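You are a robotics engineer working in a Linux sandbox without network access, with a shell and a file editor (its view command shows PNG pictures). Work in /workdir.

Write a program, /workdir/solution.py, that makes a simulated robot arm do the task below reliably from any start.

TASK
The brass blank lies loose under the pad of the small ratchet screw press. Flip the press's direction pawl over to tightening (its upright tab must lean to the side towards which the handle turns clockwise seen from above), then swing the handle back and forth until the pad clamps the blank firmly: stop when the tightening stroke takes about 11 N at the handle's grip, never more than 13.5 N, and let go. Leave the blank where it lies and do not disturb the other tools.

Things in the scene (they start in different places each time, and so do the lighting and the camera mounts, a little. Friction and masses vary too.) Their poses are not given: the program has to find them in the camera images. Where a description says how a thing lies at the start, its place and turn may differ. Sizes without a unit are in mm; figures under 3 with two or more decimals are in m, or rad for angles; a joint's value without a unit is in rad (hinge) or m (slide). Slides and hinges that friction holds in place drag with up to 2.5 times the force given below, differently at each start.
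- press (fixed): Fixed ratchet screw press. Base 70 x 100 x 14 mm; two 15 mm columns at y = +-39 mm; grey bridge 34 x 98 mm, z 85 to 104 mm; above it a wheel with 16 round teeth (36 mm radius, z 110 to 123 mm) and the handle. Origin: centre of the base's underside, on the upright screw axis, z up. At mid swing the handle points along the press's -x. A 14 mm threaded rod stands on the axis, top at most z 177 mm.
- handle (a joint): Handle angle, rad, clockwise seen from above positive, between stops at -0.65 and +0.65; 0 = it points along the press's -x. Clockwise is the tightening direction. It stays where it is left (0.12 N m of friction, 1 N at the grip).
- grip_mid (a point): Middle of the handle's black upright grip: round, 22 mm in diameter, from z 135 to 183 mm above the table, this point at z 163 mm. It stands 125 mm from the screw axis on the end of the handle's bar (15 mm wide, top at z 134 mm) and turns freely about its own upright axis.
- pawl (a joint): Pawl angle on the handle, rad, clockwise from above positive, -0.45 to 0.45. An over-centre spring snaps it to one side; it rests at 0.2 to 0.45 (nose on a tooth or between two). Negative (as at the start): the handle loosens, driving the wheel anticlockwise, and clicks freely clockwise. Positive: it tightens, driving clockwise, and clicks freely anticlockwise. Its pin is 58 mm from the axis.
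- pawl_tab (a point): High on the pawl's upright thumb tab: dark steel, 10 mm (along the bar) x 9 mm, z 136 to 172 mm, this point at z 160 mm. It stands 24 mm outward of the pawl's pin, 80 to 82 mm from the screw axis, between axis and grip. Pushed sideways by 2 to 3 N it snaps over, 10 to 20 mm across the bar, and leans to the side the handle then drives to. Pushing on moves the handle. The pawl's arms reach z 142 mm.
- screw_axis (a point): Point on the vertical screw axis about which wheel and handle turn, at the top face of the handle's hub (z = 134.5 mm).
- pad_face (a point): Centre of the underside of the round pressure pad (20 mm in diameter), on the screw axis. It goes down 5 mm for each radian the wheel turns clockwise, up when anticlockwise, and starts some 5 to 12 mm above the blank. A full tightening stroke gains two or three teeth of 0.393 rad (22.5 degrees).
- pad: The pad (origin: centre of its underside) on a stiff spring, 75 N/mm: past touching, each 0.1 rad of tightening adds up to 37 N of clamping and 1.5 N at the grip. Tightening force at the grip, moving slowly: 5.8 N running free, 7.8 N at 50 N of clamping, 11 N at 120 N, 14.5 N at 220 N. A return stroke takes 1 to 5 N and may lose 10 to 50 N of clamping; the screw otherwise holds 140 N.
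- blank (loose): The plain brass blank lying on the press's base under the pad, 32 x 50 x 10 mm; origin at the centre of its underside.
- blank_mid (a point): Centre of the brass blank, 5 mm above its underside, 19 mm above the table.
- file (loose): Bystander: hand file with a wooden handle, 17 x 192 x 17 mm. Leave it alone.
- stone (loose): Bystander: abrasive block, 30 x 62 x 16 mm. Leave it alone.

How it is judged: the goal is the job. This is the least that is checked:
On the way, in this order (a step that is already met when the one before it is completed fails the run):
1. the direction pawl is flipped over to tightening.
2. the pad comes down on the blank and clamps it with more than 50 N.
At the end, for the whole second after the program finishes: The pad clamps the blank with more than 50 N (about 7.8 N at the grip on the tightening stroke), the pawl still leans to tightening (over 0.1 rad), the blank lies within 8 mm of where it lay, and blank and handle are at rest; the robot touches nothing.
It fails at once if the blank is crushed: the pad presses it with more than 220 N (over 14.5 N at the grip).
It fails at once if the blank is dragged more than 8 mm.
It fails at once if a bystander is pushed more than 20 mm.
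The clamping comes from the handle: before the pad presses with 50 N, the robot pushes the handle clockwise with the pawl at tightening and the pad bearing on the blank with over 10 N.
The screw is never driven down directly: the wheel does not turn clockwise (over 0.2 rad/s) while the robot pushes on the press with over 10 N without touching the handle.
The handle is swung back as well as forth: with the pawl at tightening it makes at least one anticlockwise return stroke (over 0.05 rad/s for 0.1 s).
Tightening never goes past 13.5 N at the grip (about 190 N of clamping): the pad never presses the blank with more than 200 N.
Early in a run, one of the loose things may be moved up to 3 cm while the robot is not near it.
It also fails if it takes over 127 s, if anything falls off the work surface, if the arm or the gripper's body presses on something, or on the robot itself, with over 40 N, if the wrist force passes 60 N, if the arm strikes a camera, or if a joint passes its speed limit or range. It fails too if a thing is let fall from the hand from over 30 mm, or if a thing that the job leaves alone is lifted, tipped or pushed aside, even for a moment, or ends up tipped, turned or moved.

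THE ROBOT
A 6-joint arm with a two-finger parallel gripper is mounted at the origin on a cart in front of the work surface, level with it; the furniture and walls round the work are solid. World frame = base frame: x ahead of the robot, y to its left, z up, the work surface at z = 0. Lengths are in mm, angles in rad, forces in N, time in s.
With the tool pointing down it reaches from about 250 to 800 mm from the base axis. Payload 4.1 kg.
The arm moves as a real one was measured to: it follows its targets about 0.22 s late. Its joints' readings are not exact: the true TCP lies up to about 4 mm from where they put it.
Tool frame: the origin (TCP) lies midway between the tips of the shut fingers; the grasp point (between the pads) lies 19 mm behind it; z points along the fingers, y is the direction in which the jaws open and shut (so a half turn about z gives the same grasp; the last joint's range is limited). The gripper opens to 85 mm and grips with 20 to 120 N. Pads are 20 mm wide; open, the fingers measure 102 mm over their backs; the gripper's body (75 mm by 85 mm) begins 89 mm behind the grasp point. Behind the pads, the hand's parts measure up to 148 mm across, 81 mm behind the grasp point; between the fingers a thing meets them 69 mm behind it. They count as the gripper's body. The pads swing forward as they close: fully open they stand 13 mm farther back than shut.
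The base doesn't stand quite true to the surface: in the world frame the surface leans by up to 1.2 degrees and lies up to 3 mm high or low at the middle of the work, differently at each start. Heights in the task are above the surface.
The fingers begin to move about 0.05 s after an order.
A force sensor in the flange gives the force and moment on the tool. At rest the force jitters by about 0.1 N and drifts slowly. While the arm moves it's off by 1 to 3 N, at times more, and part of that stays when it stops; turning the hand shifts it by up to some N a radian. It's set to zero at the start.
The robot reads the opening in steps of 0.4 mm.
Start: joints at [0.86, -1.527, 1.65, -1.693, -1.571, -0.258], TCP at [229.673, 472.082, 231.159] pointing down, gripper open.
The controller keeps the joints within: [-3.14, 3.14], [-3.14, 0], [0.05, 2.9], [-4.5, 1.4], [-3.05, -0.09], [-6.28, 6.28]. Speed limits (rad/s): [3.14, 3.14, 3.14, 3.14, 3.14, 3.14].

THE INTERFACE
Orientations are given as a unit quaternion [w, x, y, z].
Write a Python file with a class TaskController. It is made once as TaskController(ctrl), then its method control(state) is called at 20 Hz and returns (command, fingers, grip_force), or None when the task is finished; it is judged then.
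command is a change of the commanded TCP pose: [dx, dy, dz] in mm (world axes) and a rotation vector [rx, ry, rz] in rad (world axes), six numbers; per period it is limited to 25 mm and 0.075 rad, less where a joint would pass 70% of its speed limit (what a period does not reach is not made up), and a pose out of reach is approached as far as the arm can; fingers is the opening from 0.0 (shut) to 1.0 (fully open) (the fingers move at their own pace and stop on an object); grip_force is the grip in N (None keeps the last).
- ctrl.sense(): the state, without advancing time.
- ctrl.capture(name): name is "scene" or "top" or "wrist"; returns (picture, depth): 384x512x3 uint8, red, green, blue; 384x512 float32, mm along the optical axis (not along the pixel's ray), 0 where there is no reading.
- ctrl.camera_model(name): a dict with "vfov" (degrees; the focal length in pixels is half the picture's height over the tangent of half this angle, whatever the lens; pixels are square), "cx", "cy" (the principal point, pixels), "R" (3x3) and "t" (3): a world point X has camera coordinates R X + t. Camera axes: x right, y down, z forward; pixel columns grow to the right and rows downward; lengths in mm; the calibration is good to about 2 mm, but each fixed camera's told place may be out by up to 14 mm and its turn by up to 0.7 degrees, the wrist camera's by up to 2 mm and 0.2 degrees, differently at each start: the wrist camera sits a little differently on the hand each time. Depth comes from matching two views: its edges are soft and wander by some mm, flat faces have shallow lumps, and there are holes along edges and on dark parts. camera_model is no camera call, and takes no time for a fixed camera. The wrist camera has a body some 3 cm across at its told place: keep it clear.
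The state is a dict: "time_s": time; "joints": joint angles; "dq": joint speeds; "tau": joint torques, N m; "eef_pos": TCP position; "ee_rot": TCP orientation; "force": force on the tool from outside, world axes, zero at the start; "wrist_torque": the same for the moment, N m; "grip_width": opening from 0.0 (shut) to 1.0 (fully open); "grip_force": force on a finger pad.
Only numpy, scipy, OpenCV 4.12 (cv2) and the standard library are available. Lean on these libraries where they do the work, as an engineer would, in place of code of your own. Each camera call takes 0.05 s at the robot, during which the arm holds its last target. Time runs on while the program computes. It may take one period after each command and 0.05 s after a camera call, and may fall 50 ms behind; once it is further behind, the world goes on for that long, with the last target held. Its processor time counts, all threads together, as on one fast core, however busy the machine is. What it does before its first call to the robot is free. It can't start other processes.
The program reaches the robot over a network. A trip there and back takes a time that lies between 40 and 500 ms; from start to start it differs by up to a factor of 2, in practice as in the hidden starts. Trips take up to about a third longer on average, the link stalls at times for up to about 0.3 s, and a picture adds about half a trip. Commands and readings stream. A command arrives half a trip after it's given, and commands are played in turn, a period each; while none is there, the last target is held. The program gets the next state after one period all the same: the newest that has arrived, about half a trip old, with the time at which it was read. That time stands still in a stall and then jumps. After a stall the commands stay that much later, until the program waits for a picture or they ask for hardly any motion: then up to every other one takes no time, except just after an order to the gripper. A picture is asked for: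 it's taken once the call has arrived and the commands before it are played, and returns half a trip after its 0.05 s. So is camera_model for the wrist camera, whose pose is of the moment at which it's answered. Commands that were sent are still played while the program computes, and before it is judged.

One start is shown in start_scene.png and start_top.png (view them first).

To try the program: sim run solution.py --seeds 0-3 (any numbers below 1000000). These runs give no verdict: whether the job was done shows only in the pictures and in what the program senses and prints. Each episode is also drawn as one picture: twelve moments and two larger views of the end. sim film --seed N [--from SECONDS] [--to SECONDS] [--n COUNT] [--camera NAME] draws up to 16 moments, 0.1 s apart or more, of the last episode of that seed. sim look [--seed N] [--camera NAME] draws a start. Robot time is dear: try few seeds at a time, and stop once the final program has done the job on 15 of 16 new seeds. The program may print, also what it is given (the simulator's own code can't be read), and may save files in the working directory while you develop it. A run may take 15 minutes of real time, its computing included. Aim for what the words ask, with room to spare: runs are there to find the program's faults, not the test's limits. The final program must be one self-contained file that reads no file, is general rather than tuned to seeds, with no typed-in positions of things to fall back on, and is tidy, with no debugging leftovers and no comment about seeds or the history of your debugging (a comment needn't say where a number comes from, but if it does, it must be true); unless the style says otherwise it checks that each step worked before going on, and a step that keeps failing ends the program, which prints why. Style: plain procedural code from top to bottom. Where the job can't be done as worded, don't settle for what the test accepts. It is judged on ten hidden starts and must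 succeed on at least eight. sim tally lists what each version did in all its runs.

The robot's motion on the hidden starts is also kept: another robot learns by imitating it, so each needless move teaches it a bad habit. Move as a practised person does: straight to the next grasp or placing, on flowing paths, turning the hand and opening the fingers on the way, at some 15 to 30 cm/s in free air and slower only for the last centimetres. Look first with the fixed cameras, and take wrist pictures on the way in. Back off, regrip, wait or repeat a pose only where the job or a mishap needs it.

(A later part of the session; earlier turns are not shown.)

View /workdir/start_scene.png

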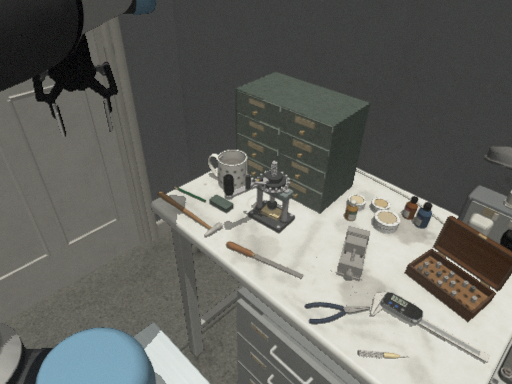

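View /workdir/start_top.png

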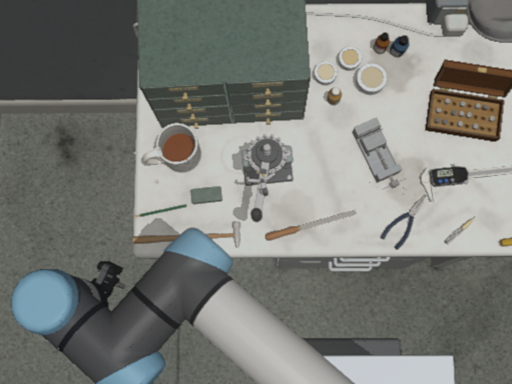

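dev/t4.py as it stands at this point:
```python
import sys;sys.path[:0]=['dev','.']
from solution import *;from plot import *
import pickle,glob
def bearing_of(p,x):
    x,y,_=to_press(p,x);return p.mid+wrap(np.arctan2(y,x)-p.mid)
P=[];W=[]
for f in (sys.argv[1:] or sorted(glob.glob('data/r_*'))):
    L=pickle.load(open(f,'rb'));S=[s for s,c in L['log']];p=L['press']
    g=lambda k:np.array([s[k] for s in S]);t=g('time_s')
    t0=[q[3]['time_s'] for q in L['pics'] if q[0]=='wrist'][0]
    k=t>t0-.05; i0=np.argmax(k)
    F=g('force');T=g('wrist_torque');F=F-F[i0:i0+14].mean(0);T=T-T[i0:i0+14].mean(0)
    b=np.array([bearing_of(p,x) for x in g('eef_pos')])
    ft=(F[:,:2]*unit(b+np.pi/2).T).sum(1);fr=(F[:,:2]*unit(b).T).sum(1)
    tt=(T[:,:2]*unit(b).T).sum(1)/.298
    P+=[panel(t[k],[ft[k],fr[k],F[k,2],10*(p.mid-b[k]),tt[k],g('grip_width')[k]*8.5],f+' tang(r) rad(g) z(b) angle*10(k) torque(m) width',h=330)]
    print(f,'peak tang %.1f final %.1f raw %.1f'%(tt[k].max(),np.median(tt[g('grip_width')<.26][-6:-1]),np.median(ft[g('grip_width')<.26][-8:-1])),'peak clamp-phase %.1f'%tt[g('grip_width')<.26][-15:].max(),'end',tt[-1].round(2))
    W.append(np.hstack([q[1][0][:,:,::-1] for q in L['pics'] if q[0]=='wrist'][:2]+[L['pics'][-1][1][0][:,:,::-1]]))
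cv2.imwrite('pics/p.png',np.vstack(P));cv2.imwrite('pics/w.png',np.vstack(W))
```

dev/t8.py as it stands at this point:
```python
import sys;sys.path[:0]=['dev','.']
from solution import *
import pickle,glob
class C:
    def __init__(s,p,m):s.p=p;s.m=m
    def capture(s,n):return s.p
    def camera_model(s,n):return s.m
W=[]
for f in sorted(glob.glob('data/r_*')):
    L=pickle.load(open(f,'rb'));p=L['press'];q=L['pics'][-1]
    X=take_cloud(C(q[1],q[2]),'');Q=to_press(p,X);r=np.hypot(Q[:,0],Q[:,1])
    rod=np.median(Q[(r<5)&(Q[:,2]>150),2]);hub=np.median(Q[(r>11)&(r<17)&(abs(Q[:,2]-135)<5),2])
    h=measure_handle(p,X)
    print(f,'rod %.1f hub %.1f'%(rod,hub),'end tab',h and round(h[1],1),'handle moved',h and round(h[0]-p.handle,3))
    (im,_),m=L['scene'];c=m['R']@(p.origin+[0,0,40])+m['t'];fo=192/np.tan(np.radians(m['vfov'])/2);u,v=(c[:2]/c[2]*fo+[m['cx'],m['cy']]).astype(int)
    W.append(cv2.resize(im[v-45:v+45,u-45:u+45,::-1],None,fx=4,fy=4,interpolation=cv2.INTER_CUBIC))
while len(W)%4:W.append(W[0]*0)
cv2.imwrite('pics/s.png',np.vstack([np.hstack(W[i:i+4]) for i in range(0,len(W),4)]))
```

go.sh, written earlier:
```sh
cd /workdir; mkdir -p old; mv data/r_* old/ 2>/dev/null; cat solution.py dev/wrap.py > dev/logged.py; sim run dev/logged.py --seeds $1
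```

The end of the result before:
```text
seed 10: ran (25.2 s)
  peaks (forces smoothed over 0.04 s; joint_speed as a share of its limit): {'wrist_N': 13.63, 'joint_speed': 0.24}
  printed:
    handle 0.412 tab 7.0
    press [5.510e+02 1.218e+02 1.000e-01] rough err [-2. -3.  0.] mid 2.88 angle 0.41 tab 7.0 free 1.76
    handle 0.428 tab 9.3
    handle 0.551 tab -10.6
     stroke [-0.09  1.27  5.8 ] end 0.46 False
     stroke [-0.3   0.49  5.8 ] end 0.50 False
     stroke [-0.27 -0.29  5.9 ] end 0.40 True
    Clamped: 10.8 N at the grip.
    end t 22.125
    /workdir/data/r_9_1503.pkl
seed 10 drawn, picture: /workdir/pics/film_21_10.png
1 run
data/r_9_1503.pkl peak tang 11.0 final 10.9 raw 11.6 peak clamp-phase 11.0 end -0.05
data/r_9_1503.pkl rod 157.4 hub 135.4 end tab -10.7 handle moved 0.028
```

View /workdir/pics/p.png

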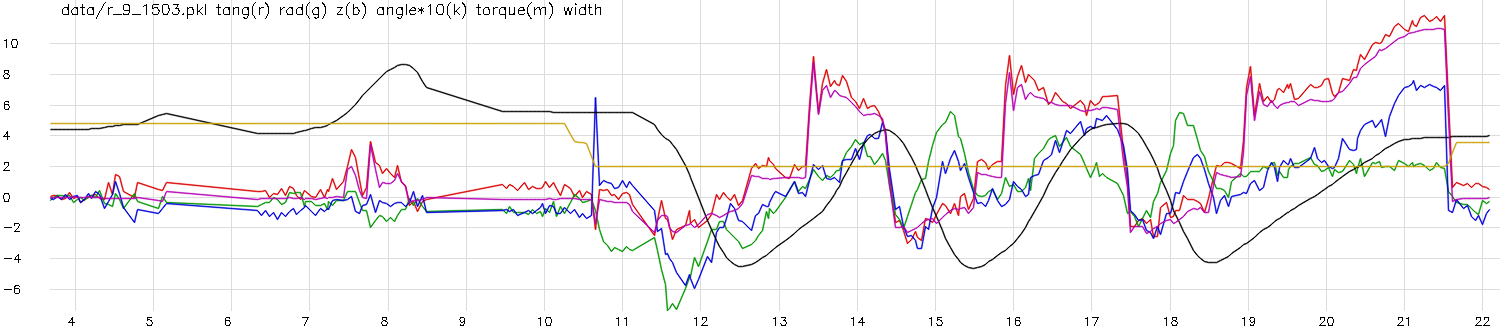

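```bash
cd /workdir; sed -n '/moving and feeling/,$p' solution.py; awk 'length>110' solution.py; bash dev/go.sh 100-107 | grep -v drawn; python3 dev/t4.py; python3 dev/t8.py
```

View /workdir/pics/s.png

View /workdir/pics/p.png

```text
# ---------------------------------------------------------------- moving and feeling

def step(arm, position, rotation=None):
    """Command one period's move and log the state that comes back."""
    rotation = arm.rotation if rotation is None else rotation
    command = np.r_[position - arm.position, (rotation * arm.rotation.inv()).as_rotvec()]
    arm.position, arm.rotation = position, rotation
    state = yield command, arm.opening / FULL_OPENING, GRIP_FORCE
    if state["time_s"] > arm.log[-1]["time_s"]:
        arm.log.append(state)


def hold(arm, seconds):
    for _ in range(round(seconds / PERIOD)):
        yield from step(arm, arm.position)


def ease(seconds):
    """Shares of a move from rest to rest, one for each period."""
    count = int(np.ceil(seconds / PERIOD))
    return (1 - np.cos(np.pi * np.arange(1, count + 1) / count)) / 2


def glide(arm, corners, speed, rotation=None):
    """Move to the last corner at a mean speed, on a Bezier curve that rounds off the others."""
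    corners = np.array([arm.position, *corners])
    start = arm.rotation
    turn = np.zeros(3) if rotation is None else (rotation * start.inv()).as_rotvec()
    length = np.linalg.norm(np.diff(corners, axis=0), axis=1).sum()
    for share in ease(max(length / speed, np.linalg.norm(turn) / 0.9, 0.3)):
        curve = corners
        while len(curve) > 1:
            curve = (1 - share) * curve[:-1] + share * curve[1:]
        yield from step(arm, curve[0], Rotation.from_rotvec(share * turn) * start)


def feel(arm, press, state):
    """The handle's angle, the tightening force, and the radius at which the hand would not strain."""
    x, y, _ = to_press(press, state["eef_pos"])
    bearing = np.arctan2(y, x)
    # The wrist's moment shows a sideways force with far less noise than its force reading does.
    moment = state["wrist_torque"] - arm.moment_zero
    outward, resisting = along_across(np.array([-moment[1], moment[0]]) / SENSOR_LEVER, bearing)
    return wrap(press.mid - bearing), resisting, np.hypot(x, y) + outward / HOLD_STIFFNESS


def swing_to(arm, press, angle):
    """One period's move of the held grip, along the arc that fits what has been felt so far."""
    if np.linalg.norm(arm.log[-1]["force"]) > OVERLOAD:
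        raise Failure("the wrist is overloaded")
    angles, _, radii = np.transpose(arm.felt)
    design = np.c_[np.ones(len(angles)), angles]
    offset, slope = np.linalg.solve(design.T @ design + np.diag([0.5, 0.03]), design.T @ (radii - GRIP_RADIUS))
    speed = (press.mid - press.handle - angle) / PERIOD
    press.handle = press.mid - angle
    count = len(arm.log)
    yield from step(arm, by_handle(press, GRIP_RADIUS + offset + slope * angle + ARC_CUT * speed ** 2))
    arm.felt += [feel(arm, press, state) for state in arm.log[count:]]


# ---------------------------------------------------------------- the steps

def approach(ctrl, arm):
    """Find the press, go above its pawl and measure it from there."""
    rough = look(ctrl, "top", "the press", find_press)
    yield from glide(arm, [by_handle(rough, TAB_RADIUS, 0, LOOK_HEIGHT)], 200, astride(rough))
    yield from hold(arm, 0.25)
    return look(ctrl, "wrist", "the press", lambda points: measure_press(rough, points))


def flip_pawl(ctrl, arm, press):
    """Push the tab clockwise with one finger's pad, further each time if the handle slips instead."""
    for attempt in range(TRIES):
        room = (HANDLE_STOP - 0.03 - (press.mid - press.handle)) * TAB_RADIUS
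        past_middle = np.clip(room, 2, 6 + 10 * attempt)
        beside = press.tab + 12 - WORK_OPENING / 2
        above = by_handle(press, TAB_RADIUS, beside, to_press(press, arm.position)[2])
        yield from glide(arm, [above, by_handle(press, TAB_RADIUS, beside)], 120, astride(press))
        yield from glide(arm, [by_handle(press, TAB_RADIUS, -past_middle - WORK_OPENING / 2)], 35)

        press.handle -= max(past_middle - 5, 0) / TAB_RADIUS
        yield from glide(arm, [by_handle(press, TAB_RADIUS), by_handle(press, CHECK_RADIUS)], 90)
        yield from hold(arm, 0.25)
        press.handle, press.tab = look(ctrl, "wrist", "the pawl",
                                       lambda points: measure_handle(press, points))
        if press.tab < -2:
            return
    raise Failure("the pawl does not flip to tightening")


def take_grip(arm, press):
    """Slide out along the bar, zero the wrist sensor on the way, and close on the grip."""
    first = len(arm.log)
    yield from glide(arm, [by_handle(press, CHECK_RADIUS), by_handle(press, GRIP_RADIUS)], 70)
    arm.opening = NEAR_OPENING
    yield from hold(arm, 0.25)
    arm.moment_zero = np.median([state["wrist_torque"] for state in arm.log[first - 1:]], axis=0)
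    for _ in range(TRIES):
        arm.opening = 0.0
        for _ in range(round(2.5 / PERIOD)):
            yield from hold(arm, PERIOD)
            state = arm.log[-1]
            if state["grip_force"] > GRIP_FORCE / 2 and 16 < state["grip_width"] * FULL_OPENING < 26:
                arm.felt = [feel(arm, press, state)]
                return
        arm.opening = WORK_OPENING
        yield from hold(arm, 0.6)
    raise Failure("the fingers do not close on the grip")


def tightening_stroke(arm, press, caught_by, free_until, last_force):
    """Swing clockwise to the stroke's end, or until the force is reached: then return True.

    Readings come late, so the command never leads them by more than the turn that would bring the
    force to its aim if the pad bore from there on. Up to `free_until` the pad is known to add no
    load. While the pawl takes up its slack the last stroke's force stands in for the reading.
    """
    start = angle = press.mid - press.handle
    speed = 0.0
    for _ in range(round(15 / PERIOD)):
        felt_angle, force, _ = np.median(arm.felt[-5:], axis=0)
        if force > DONE_FORCE:
            return True
        if felt_angle > angle:          # the readings are still of the return stroke
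            felt_angle = start
        goal = max(free_until, felt_angle + (AIM_FORCE - max(force, last_force)) / FORCE_PER_RAD)
        if goal > STROKE_LIMIT:
            if angle > STROKE_END - 0.01:
                return False
            goal = STROKE_END
        free_run = free_until - angle if angle > caught_by else 0.0
        top_speed = np.clip(CAREFUL_SPEED + 1.5 * free_run, CAREFUL_SPEED, STROKE_SPEED)
        left = max(goal - angle, 0.0)
        speed = min(speed + 0.15, top_speed, np.sqrt(5 * left), 7 * left)
        angle += speed * PERIOD
        yield from swing_to(arm, press, angle)
    raise Failure("the tightening stroke makes no headway")


def return_stroke(arm, press, end):
    start = press.mid - press.handle
    for share in ease(0.35 + 0.75 * (start - end)):
        yield from swing_to(arm, press, start + share * (end - start))


def tighten(arm, press):
    """Pump the handle until the tightening stroke takes the force."""
    if press.mid - press.handle > 0.1:
        yield from return_stroke(arm, press, STROKE_END - RETURN_SWING)
    catch = press.mid - press.handle    # the earliest angle at which the pawl can catch a tooth
    slack = TOOTH                       # and how much later it may
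    free_turn, last_force = press.free_turn, FREE_FORCE
    while free_turn > -1.8:
        first = len(arm.felt)
        done = yield from tightening_stroke(arm, press, catch + slack, catch + max(free_turn, 0), last_force)
        end = press.mid - press.handle
        free_turn -= end - catch
        if done:
            if free_turn > 0.3:
                raise Failure("the handle jams before the pad is down")
            print(f"Clamped: {arm.felt[-1][1]:.1f} N at the grip.")
            return
        yield from return_stroke(arm, press, end - RETURN_SWING)
        catch, slack = end - 2 * TOOTH, 0.02
        angles, forces, _ = np.transpose(arm.felt[first:])
        turned_at = angles.argmax()
        last_force = np.median(forces[:turned_at + 1][-5:])
        last_force = np.clip(last_force, FREE_FORCE, DONE_FORCE - 0.5)
    raise Failure("the force does not rise: the pad does not meet the blank")


def let_go(arm, press):
    """Open a little and lift the fingers clear of the grip."""
    arm.opening = NEAR_OPENING
    yield from hold(arm, 0.2)
    yield from glide(arm, [by_handle(press, GRIP_RADIUS, 0, LOOK_HEIGHT)], 130)
    yield from hold(arm, 0.25)
    if arm.log[-1]["grip_width"] * FULL_OPENING < 28:
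        raise Failure("the fingers did not open")


def job(ctrl):
    state = ctrl.sense()
    arm = SimpleNamespace(position=np.array(state["eef_pos"]), opening=WORK_OPENING, log=[state],
                          rotation=Rotation.from_quat(state["ee_rot"], scalar_first=True))
    press = yield from approach(ctrl, arm)
    yield from flip_pawl(ctrl, arm, press)
    try:
        yield from take_grip(arm, press)
        yield from tighten(arm, press)
    except Failure:
        yield from let_go(arm, press)
        raise
    yield from let_go(arm, press)


class TaskController:
    """Plays the job, which yields one command a period and is sent the next state."""

    def __init__(self, ctrl):
        self.steps = job(ctrl)
        self.started = False

    def control(self, state):
        try:
            order = self.steps.send(state if self.started else None)
        except StopIteration:
            return None
        except Failure as why:
            print(f"Stopped: {why}.")
            return None
        self.started = True
        return order
    offset, slope = np.linalg.solve(design.T @ design + np.diag([0.5, 0.03]), design.T @ (radii - GRIP_RADIUS))
seed 100: ran (19.36 s)
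  peaks (forces smoothed over 0.04 s; joint_speed as a share of its limit): {'wrist_N': 15.66, 'joint_speed': 0.23}
  printed:
    handle -0.431 tab 6.8
    press [548.7 107.5  -2.1] rough err [ 4. 22. -2.] mid 2.81 angle -0.43 tab 6.8 free 1.49
    handle -0.416 tab -6.4
     stroke [-0.02  1.08  5.8 ] end 0.46 False
     stroke [-0.3   0.29  6.7 ] end 0.53 False
     stroke [-0.23 -0.25  6.95] end -0.02 True
    Clamped: 11.1 N at the grip.
    end t 16.8083
    /workdir/data/r_12_1563.pkl
seed 101: ran (17.27 s)
  peaks (forces smoothed over 0.04 s; joint_speed as a share of its limit): {'wrist_N': 13.11, 'joint_speed': 0.23}
  printed:
    handle -0.240 tab 5.3
    press [5.310e+02 1.043e+02 1.000e-01] rough err [-1.  4.  0.] mid 3.44 angle -0.24 tab 5.3 free 1.09
    handle -0.234 tab -10.0
     stroke [0.16 0.86 5.8 ] end 0.46 False
     stroke [-0.3   0.07  6.49] end 0.37 True
    Clamped: 10.7 N at the grip.
    end t 14.7583
    /workdir/data/r_10_1565.pkl
seed 102: ran (16.87 s)
  peaks (forces smoothed over 0.04 s; joint_speed as a share of its limit): {'wrist_N': 17.87, 'joint_speed': 0.21}
  printed:
    handle -0.213 tab 5.7
    press [516.7 201.6  -0. ] rough err [-16.  -7.  -0.] mid 3.42 angle -0.21 tab 5.7 free 0.68
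    handle -0.208 tab -10.7
     stroke [0.19 0.47 5.8 ] end 0.49 False
     stroke [-0.27 -0.29  6.58] end 0.42 True
    Clamped: 10.7 N at the grip.
    end t 14.5083
    /workdir/data/r_9_1564.pkl
seed 103: ran (19.57 s)
  peaks (forces smoothed over 0.04 s; joint_speed as a share of its limit): {'wrist_N': 15.41, 'joint_speed': 0.22}
  printed:
    handle -0.052 tab 7.3
    press [542.1 102.9  -1.8] rough err [ -2. -22.  -2.] mid 3.66 angle -0.05 tab 7.3 free 1.35
    handle -0.042 tab -6.1
     stroke [0.35 1.31 5.8 ] end 0.46 False
     stroke [-0.3   0.52  5.99] end 0.52 False
     stroke [-0.24 -0.26  6.1 ] end 0.42 True
    Clamped: 10.9 N at the grip.
    end t 17.0583
    /workdir/data/r_11_1568.pkl
seed 104: ran (20.82 s)
  peaks (forces smoothed over 0.04 s; joint_speed as a share of its limit): {'wrist_N': 17.09, 'joint_speed': 0.21}
  printed:
    handle 0.314 tab 7.0
    press [535.1 141.   -3. ] rough err [  9. -11.  -3.] mid 3.05 angle 0.31 tab 7.0 free 1.59
    handle 0.334 tab -6.1
     stroke [-0.09  1.11  5.8 ] end 0.46 False
     stroke [-0.3   0.32  5.8 ] end 0.46 False
     stroke [-0.3  -0.32  5.89] end 0.05 True
    Clamped: 10.9 N at the grip.
    end t 18.075
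    /workdir/data/r_13_1596.pkl
seed 105: ran (20.14 s)
  peaks (forces smoothed over 0.04 s; joint_speed as a share of its limit): {'wrist_N': 14.68, 'joint_speed': 0.21}
  printed:
    handle -0.189 tab 9.4
    press [548.4 172.3   3.4] rough err [-14. -18.   3.] mid 3.35 angle -0.19 tab 9.4 free 1.43
    handle -0.184 tab -5.6
     stroke [0.21 1.25 5.8 ] end 0.46 False
     stroke [-0.3   0.46  5.8 ] end 0.47 False
     stroke [-0.3  -0.32  5.8 ] end 0.46 True
    Clamped: 10.9 N at the grip.
    end t 17.525
    /workdir/data/r_14_1599.pkl
seed 106: ran (22.12 s)
  peaks (forces smoothed over 0.04 s; joint_speed as a share of its limit): {'wrist_N': 25.79, 'joint_speed': 0.22}
  printed:
    handle 0.459 tab 6.7
    press [530.9 130.7  -1.2] rough err [ 4.  9. -1.] mid 3.31 angle 0.46 tab 6.7 free 2.06
    handle 0.462 tab -9.8
     stroke [-0.09  1.57  5.8 ] end 0.46 False
     stroke [-0.3   0.79  6.75] end 0.46 False
     stroke [-0.3   0.    6.73] end 0.38 True
    Clamped: 11.0 N at the grip.
    end t 19.1
    /workdir/data/r_15_1612.pkl
seed 107: ran (23.8 s)
  peaks (forces smoothed over 0.04 s; joint_speed as a share of its limit): {'wrist_N': 18.51, 'joint_speed': 0.21}
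  printed:
    handle 0.308 tab 10.6
    press [509.9 156.   -0.6] rough err [ 1. 11. -1.] mid 3.03 angle 0.31 tab 10.6 free 2.03
    handle 0.324 tab -6.0
     stroke [-0.09  1.55  5.8 ] end 0.46 False
     stroke [-0.3   0.76  5.8 ] end 0.46 False
     stroke [-0.3  -0.02  5.8 ] end 0.50 False
     stroke [-0.26 -0.28  5.8 ] end 0.06 True
    Clamped: 11.0 N at the grip.
    end t 21.0917
    /workdir/data/r_16_1620.pkl
8 run
data/r_10_1565.pkl peak tang 10.9 final 10.9 raw 11.0 peak clamp-phase 10.9 end -0.03
data/r_11_1568.pkl peak tang 11.1 final 11.0 raw 11.2 peak clamp-phase 11.1 end 0.03
data/r_12_1563.pkl peak tang 11.3 final 11.2 raw 11.0 peak clamp-phase 11.3 end -0.08
data/r_13_1596.pkl peak tang 11.1 final 11.0 raw 11.0 peak clamp-phase 11.1 end 0.01
data/r_14_1599.pkl peak tang 11.2 final 11.1 raw 10.8 peak clamp-phase 11.2 end -0.01
data/r_15_1612.pkl peak tang 11.3 final 11.3 raw 10.3 peak clamp-phase 11.3 end 0.05
data/r_16_1620.pkl peak tang 11.2 final 11.2 raw 11.2 peak clamp-phase 11.2 end -0.03
data/r_9_1564.pkl peak tang 11.2 final 11.1 raw 10.8 peak clamp-phase 11.2 end 0.06
data/r_10_1565.pkl rod 158.3 hub 135.9 end tab -10.7 handle moved 0.031
data/r_11_1568.pkl rod 158.0 hub 135.6 end tab -10.8 handle moved 0.041
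data/r_12_1563.pkl rod 158.8 hub 136.2 end tab -10.7 handle moved 0.031
data/r_13_1596.pkl rod 158.3 hub 136.1 end tab -10.5 handle moved 0.03
data/r_14_1599.pkl rod 157.4 hub 135.5 end tab -11.8 handle moved 0.057
data/r_15_1612.pkl rod 158.4 hub 136.2 end tab -10.6 handle moved 0.024
data/r_16_1620.pkl rod 157.5 hub 135.7 end tab -10.6 handle moved 0.036
data/r_9_1564.pkl rod 156.8 hub 134.7 end tab -11.1 handle moved 0.037
```

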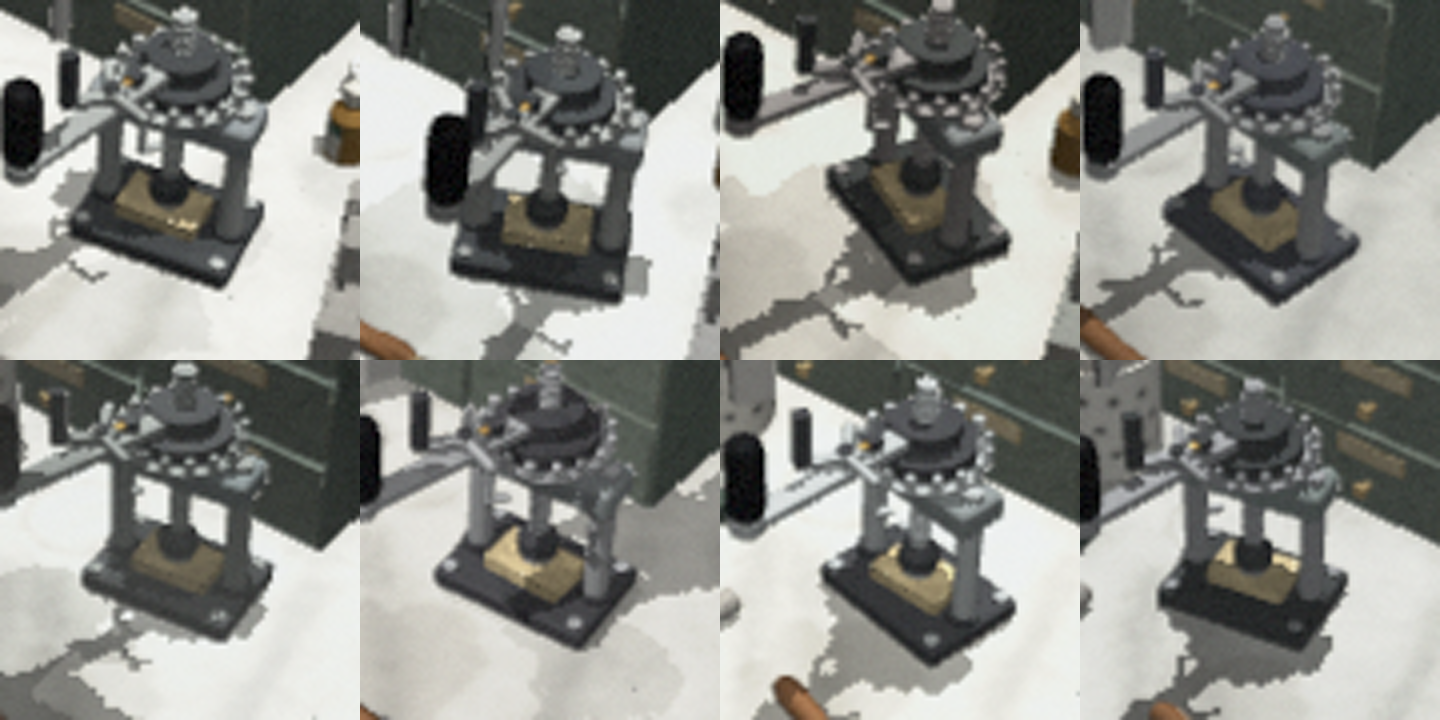

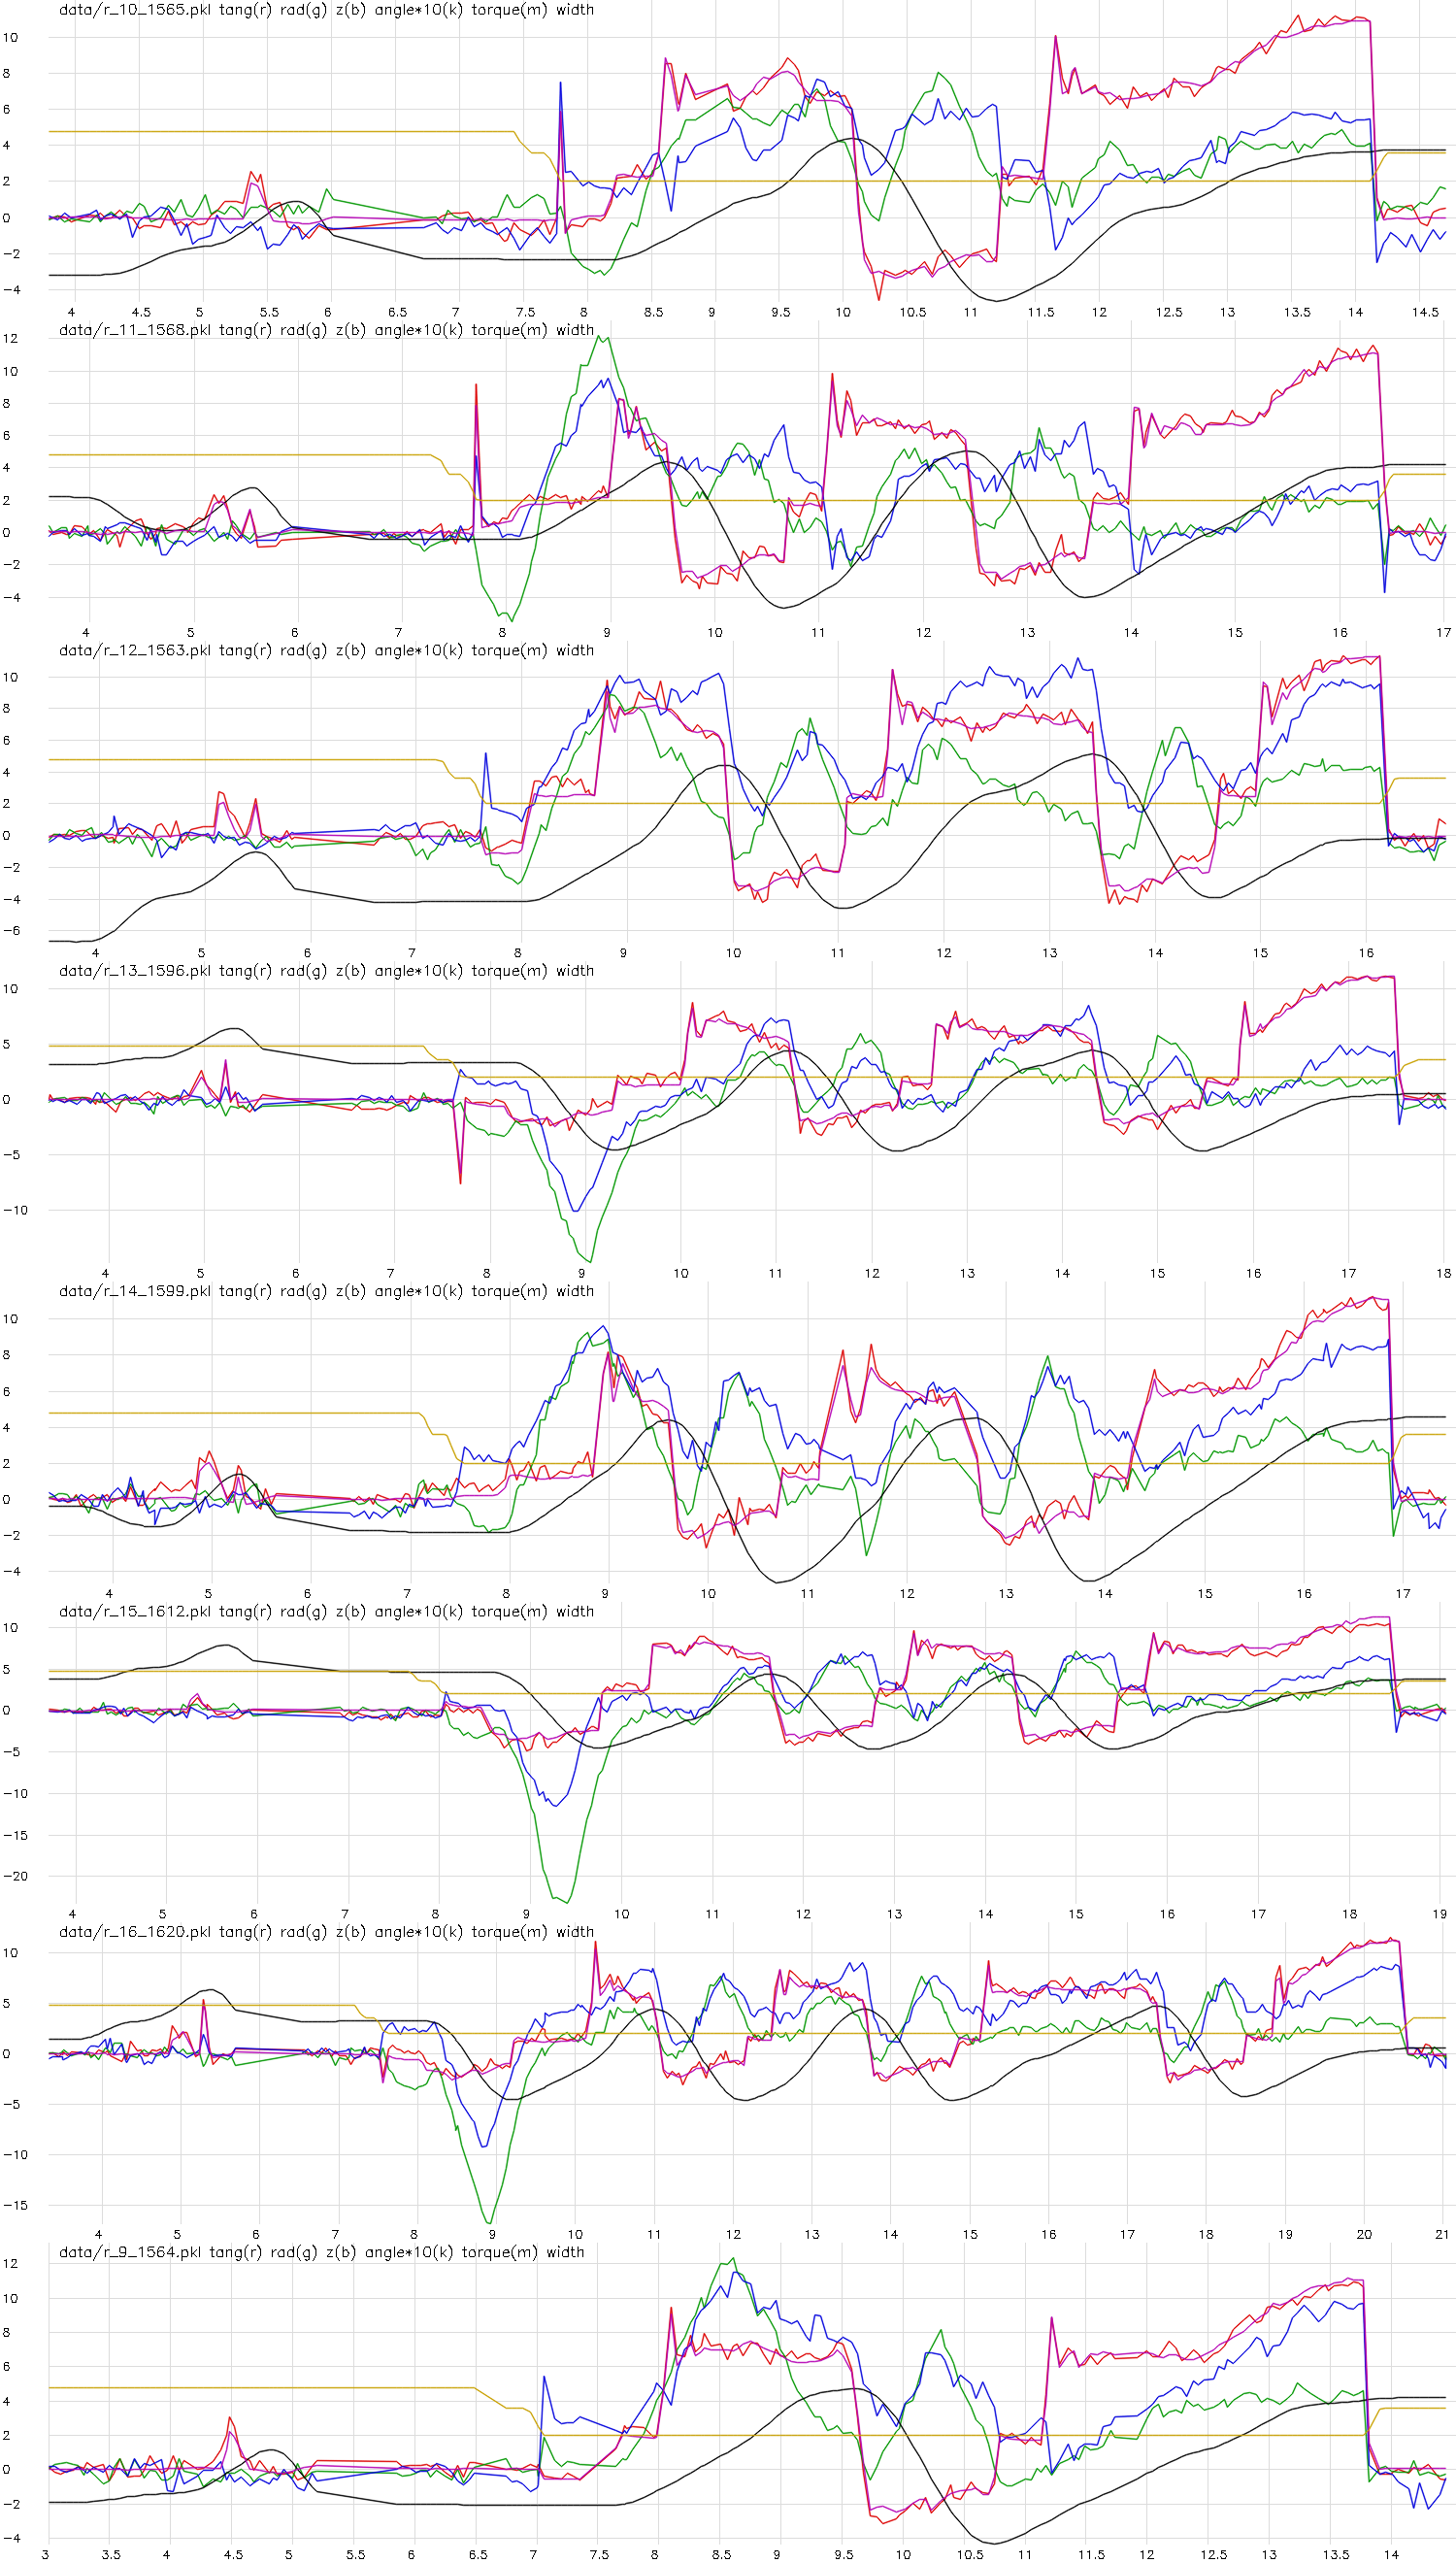

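```bash
cd /workdir; sim run solution.py --seeds 200-207 | tee dev/last.txt; sim tally; python3 - <<'E'
import re,cv2,numpy as np
fs=re.findall(r'picture: (\S+)',open('dev/last.txt').read())
ims=[cv2.resize(cv2.imread(f)[675:],None,fx=.66,fy=.66,interpolation=cv2.INTER_AREA) for f in fs]
while len(ims)%2: ims.append(ims[0]*0)
cv2.imwrite('pics/ends.png',np.vstack([np.hstack(ims[i:i+2]) for i in range(0,len(ims),2)]))
E
```

View /workdir/pics/ends.png

```text
seed 200: ran (21.85 s)
  peaks (forces smoothed over 0.04 s; joint_speed as a share of its limit): {'wrist_N': 15.43, 'joint_speed': 0.21}
  printed:
    Clamped: 10.8 N at the grip.
seed 201: ran (18.26 s)
  peaks (forces smoothed over 0.04 s; joint_speed as a share of its limit): {'wrist_N': 17.34, 'joint_speed': 0.2}
  printed:
    Clamped: 10.9 N at the grip.
seed 202: ran (22.29 s)
  peaks (forces smoothed over 0.04 s; joint_speed as a share of its limit): {'wrist_N': 19.62, 'joint_speed': 0.21}
  printed:
    Clamped: 10.9 N at the grip.
seed 203: ran (20.16 s)
  peaks (forces smoothed over 0.04 s; joint_speed as a share of its limit): {'wrist_N': 15.07, 'joint_speed': 0.23}
  printed:
    Clamped: 11.1 N at the grip.
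seed 204: ran (17.3 s)
  peaks (forces smoothed over 0.04 s; joint_speed as a share of its limit): {'wrist_N': 15.11, 'joint_speed': 0.21}
  printed:
    Clamped: 11.0 N at the grip.
seed 205: ran (21.77 s)
  peaks (forces smoothed over 0.04 s; joint_speed as a share of its limit): {'wrist_N': 17.47, 'joint_speed': 0.21}
  printed:
    Clamped: 10.8 N at the grip.
seed 206: ran (17.57 s)
  peaks (forces smoothed over 0.04 s; joint_speed as a share of its limit): {'wrist_N': 12.9, 'joint_speed': 0.23}
  printed:
    Clamped: 10.8 N at the grip.
seed 207: ran (20.52 s)
  peaks (forces smoothed over 0.04 s; joint_speed as a share of its limit): {'wrist_N': 12.9, 'joint_speed': 0.2}
  printed:
    Clamped: 10.9 N at the grip.
seed 200 drawn, picture: /workdir/pics/film_37_200.png
seed 201 drawn, picture: /workdir/pics/film_37_201.png
seed 202 drawn, picture: /workdir/pics/film_37_202.png
seed 203 drawn, picture: /workdir/pics/film_37_203.png
seed 204 drawn, picture: /workdir/pics/film_37_204.png
seed 205 drawn, picture: /workdir/pics/film_37_205.png
seed 206 drawn, picture: /workdir/pics/film_37_206.png
seed 207 drawn, picture: /workdir/pics/film_37_207.png
8 run
version 1, dev/grab.py: 6 runs, on seeds 0-5; peak wrist force 0 N, highest fall 0 mm, largest shift of a thing to be left alone 0 mm
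version 2, dev/e1.py: 3 runs, on seeds 0-2; peak wrist force 1 N, highest fall 0 mm, largest shift of a thing to be left alone 0 mm
version 3, dev/logged.py: 3 runs, on seeds 0-2; peak wrist force 32 N, highest fall 0 mm, largest shift of a thing to be left alone 0 mm
version 4, dev/logged.py: 4 runs, on seeds 3-6; peak wrist force 28 N, highest fall 0 mm, largest shift of a thing to be left alone 0 mm
version 5, dev/logged.py: 4 runs, on seeds 6-9; peak wrist force 17 N, highest fall 0 mm, largest shift of a thing to be left alone 0 mm
version 6, dev/retry.py: 1 runs, on seeds 10; peak wrist force 14 N, highest fall 0 mm, largest shift of a thing to be left alone 0 mm
version 7, dev/logged.py: 8 runs, on seeds 100-107; peak wrist force 26 N, highest fall 0 mm, largest shift of a thing to be left alone 0 mm
version 8, solution.py as it stands: 8 runs, on seeds 200-207; peak wrist force 20 N, highest fall 0 mm, largest shift of a thing to be left alone 0 mm
```

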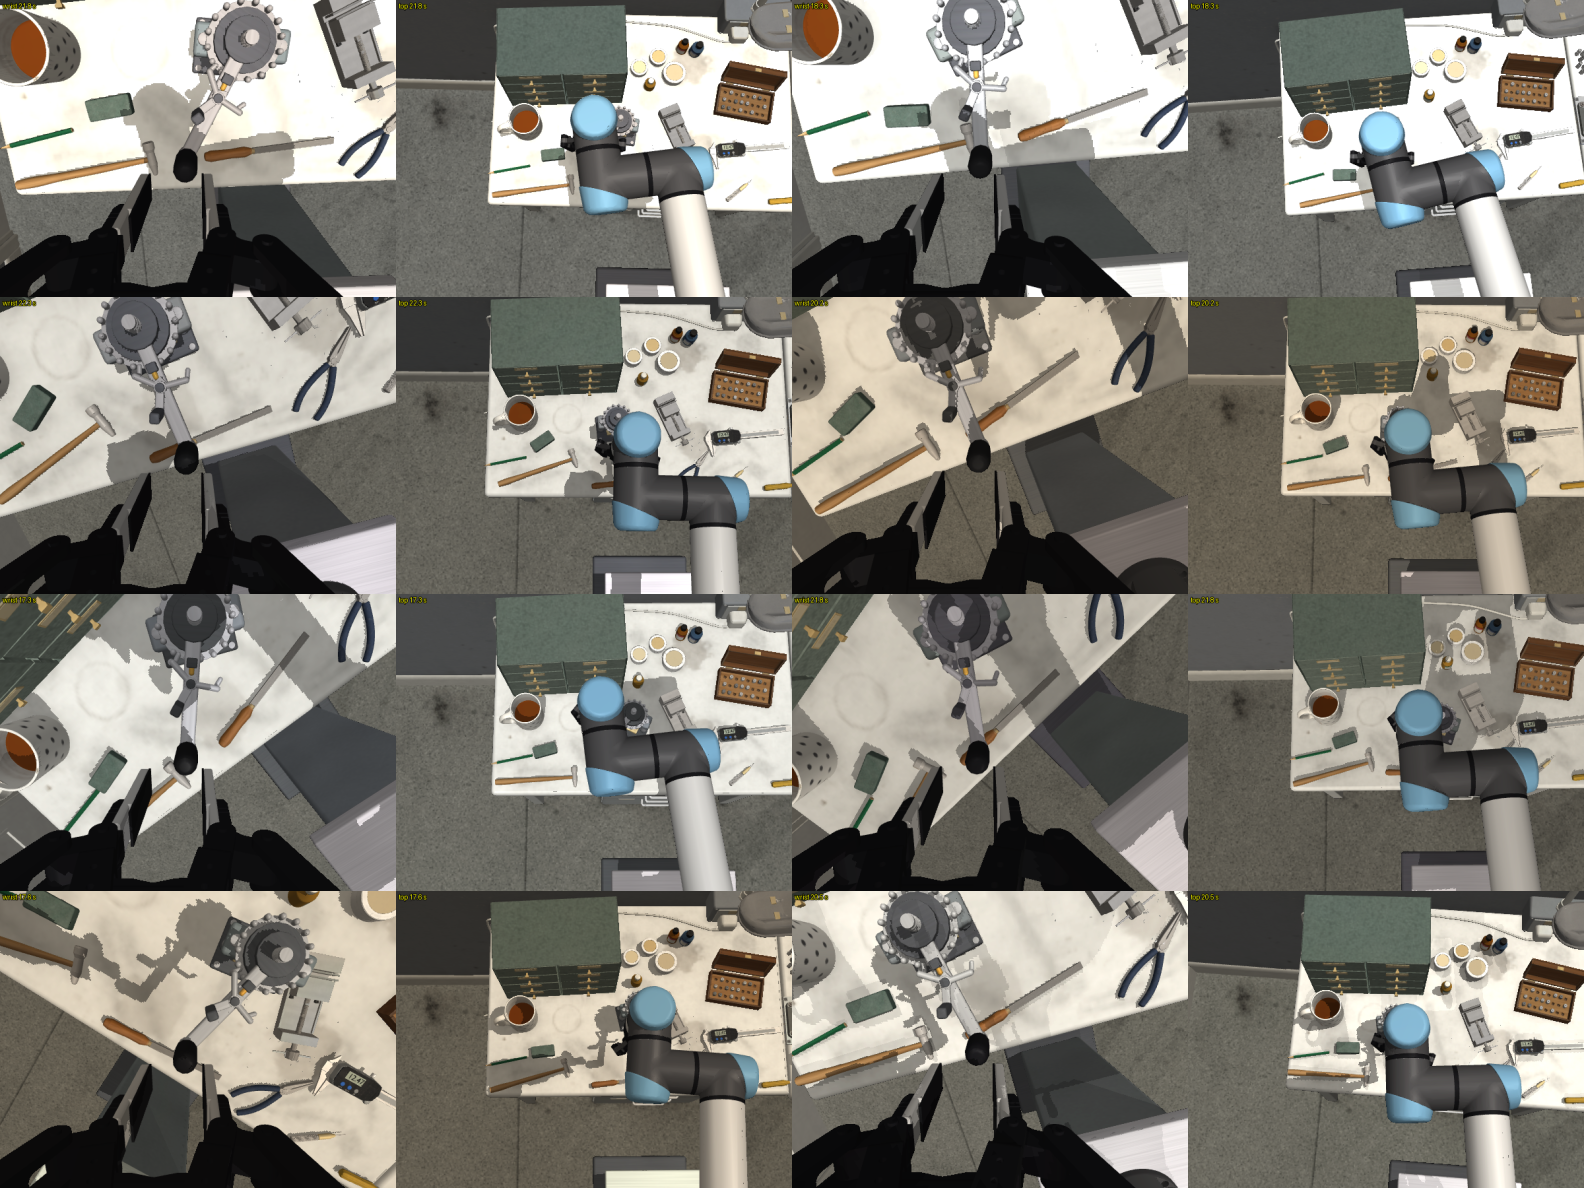

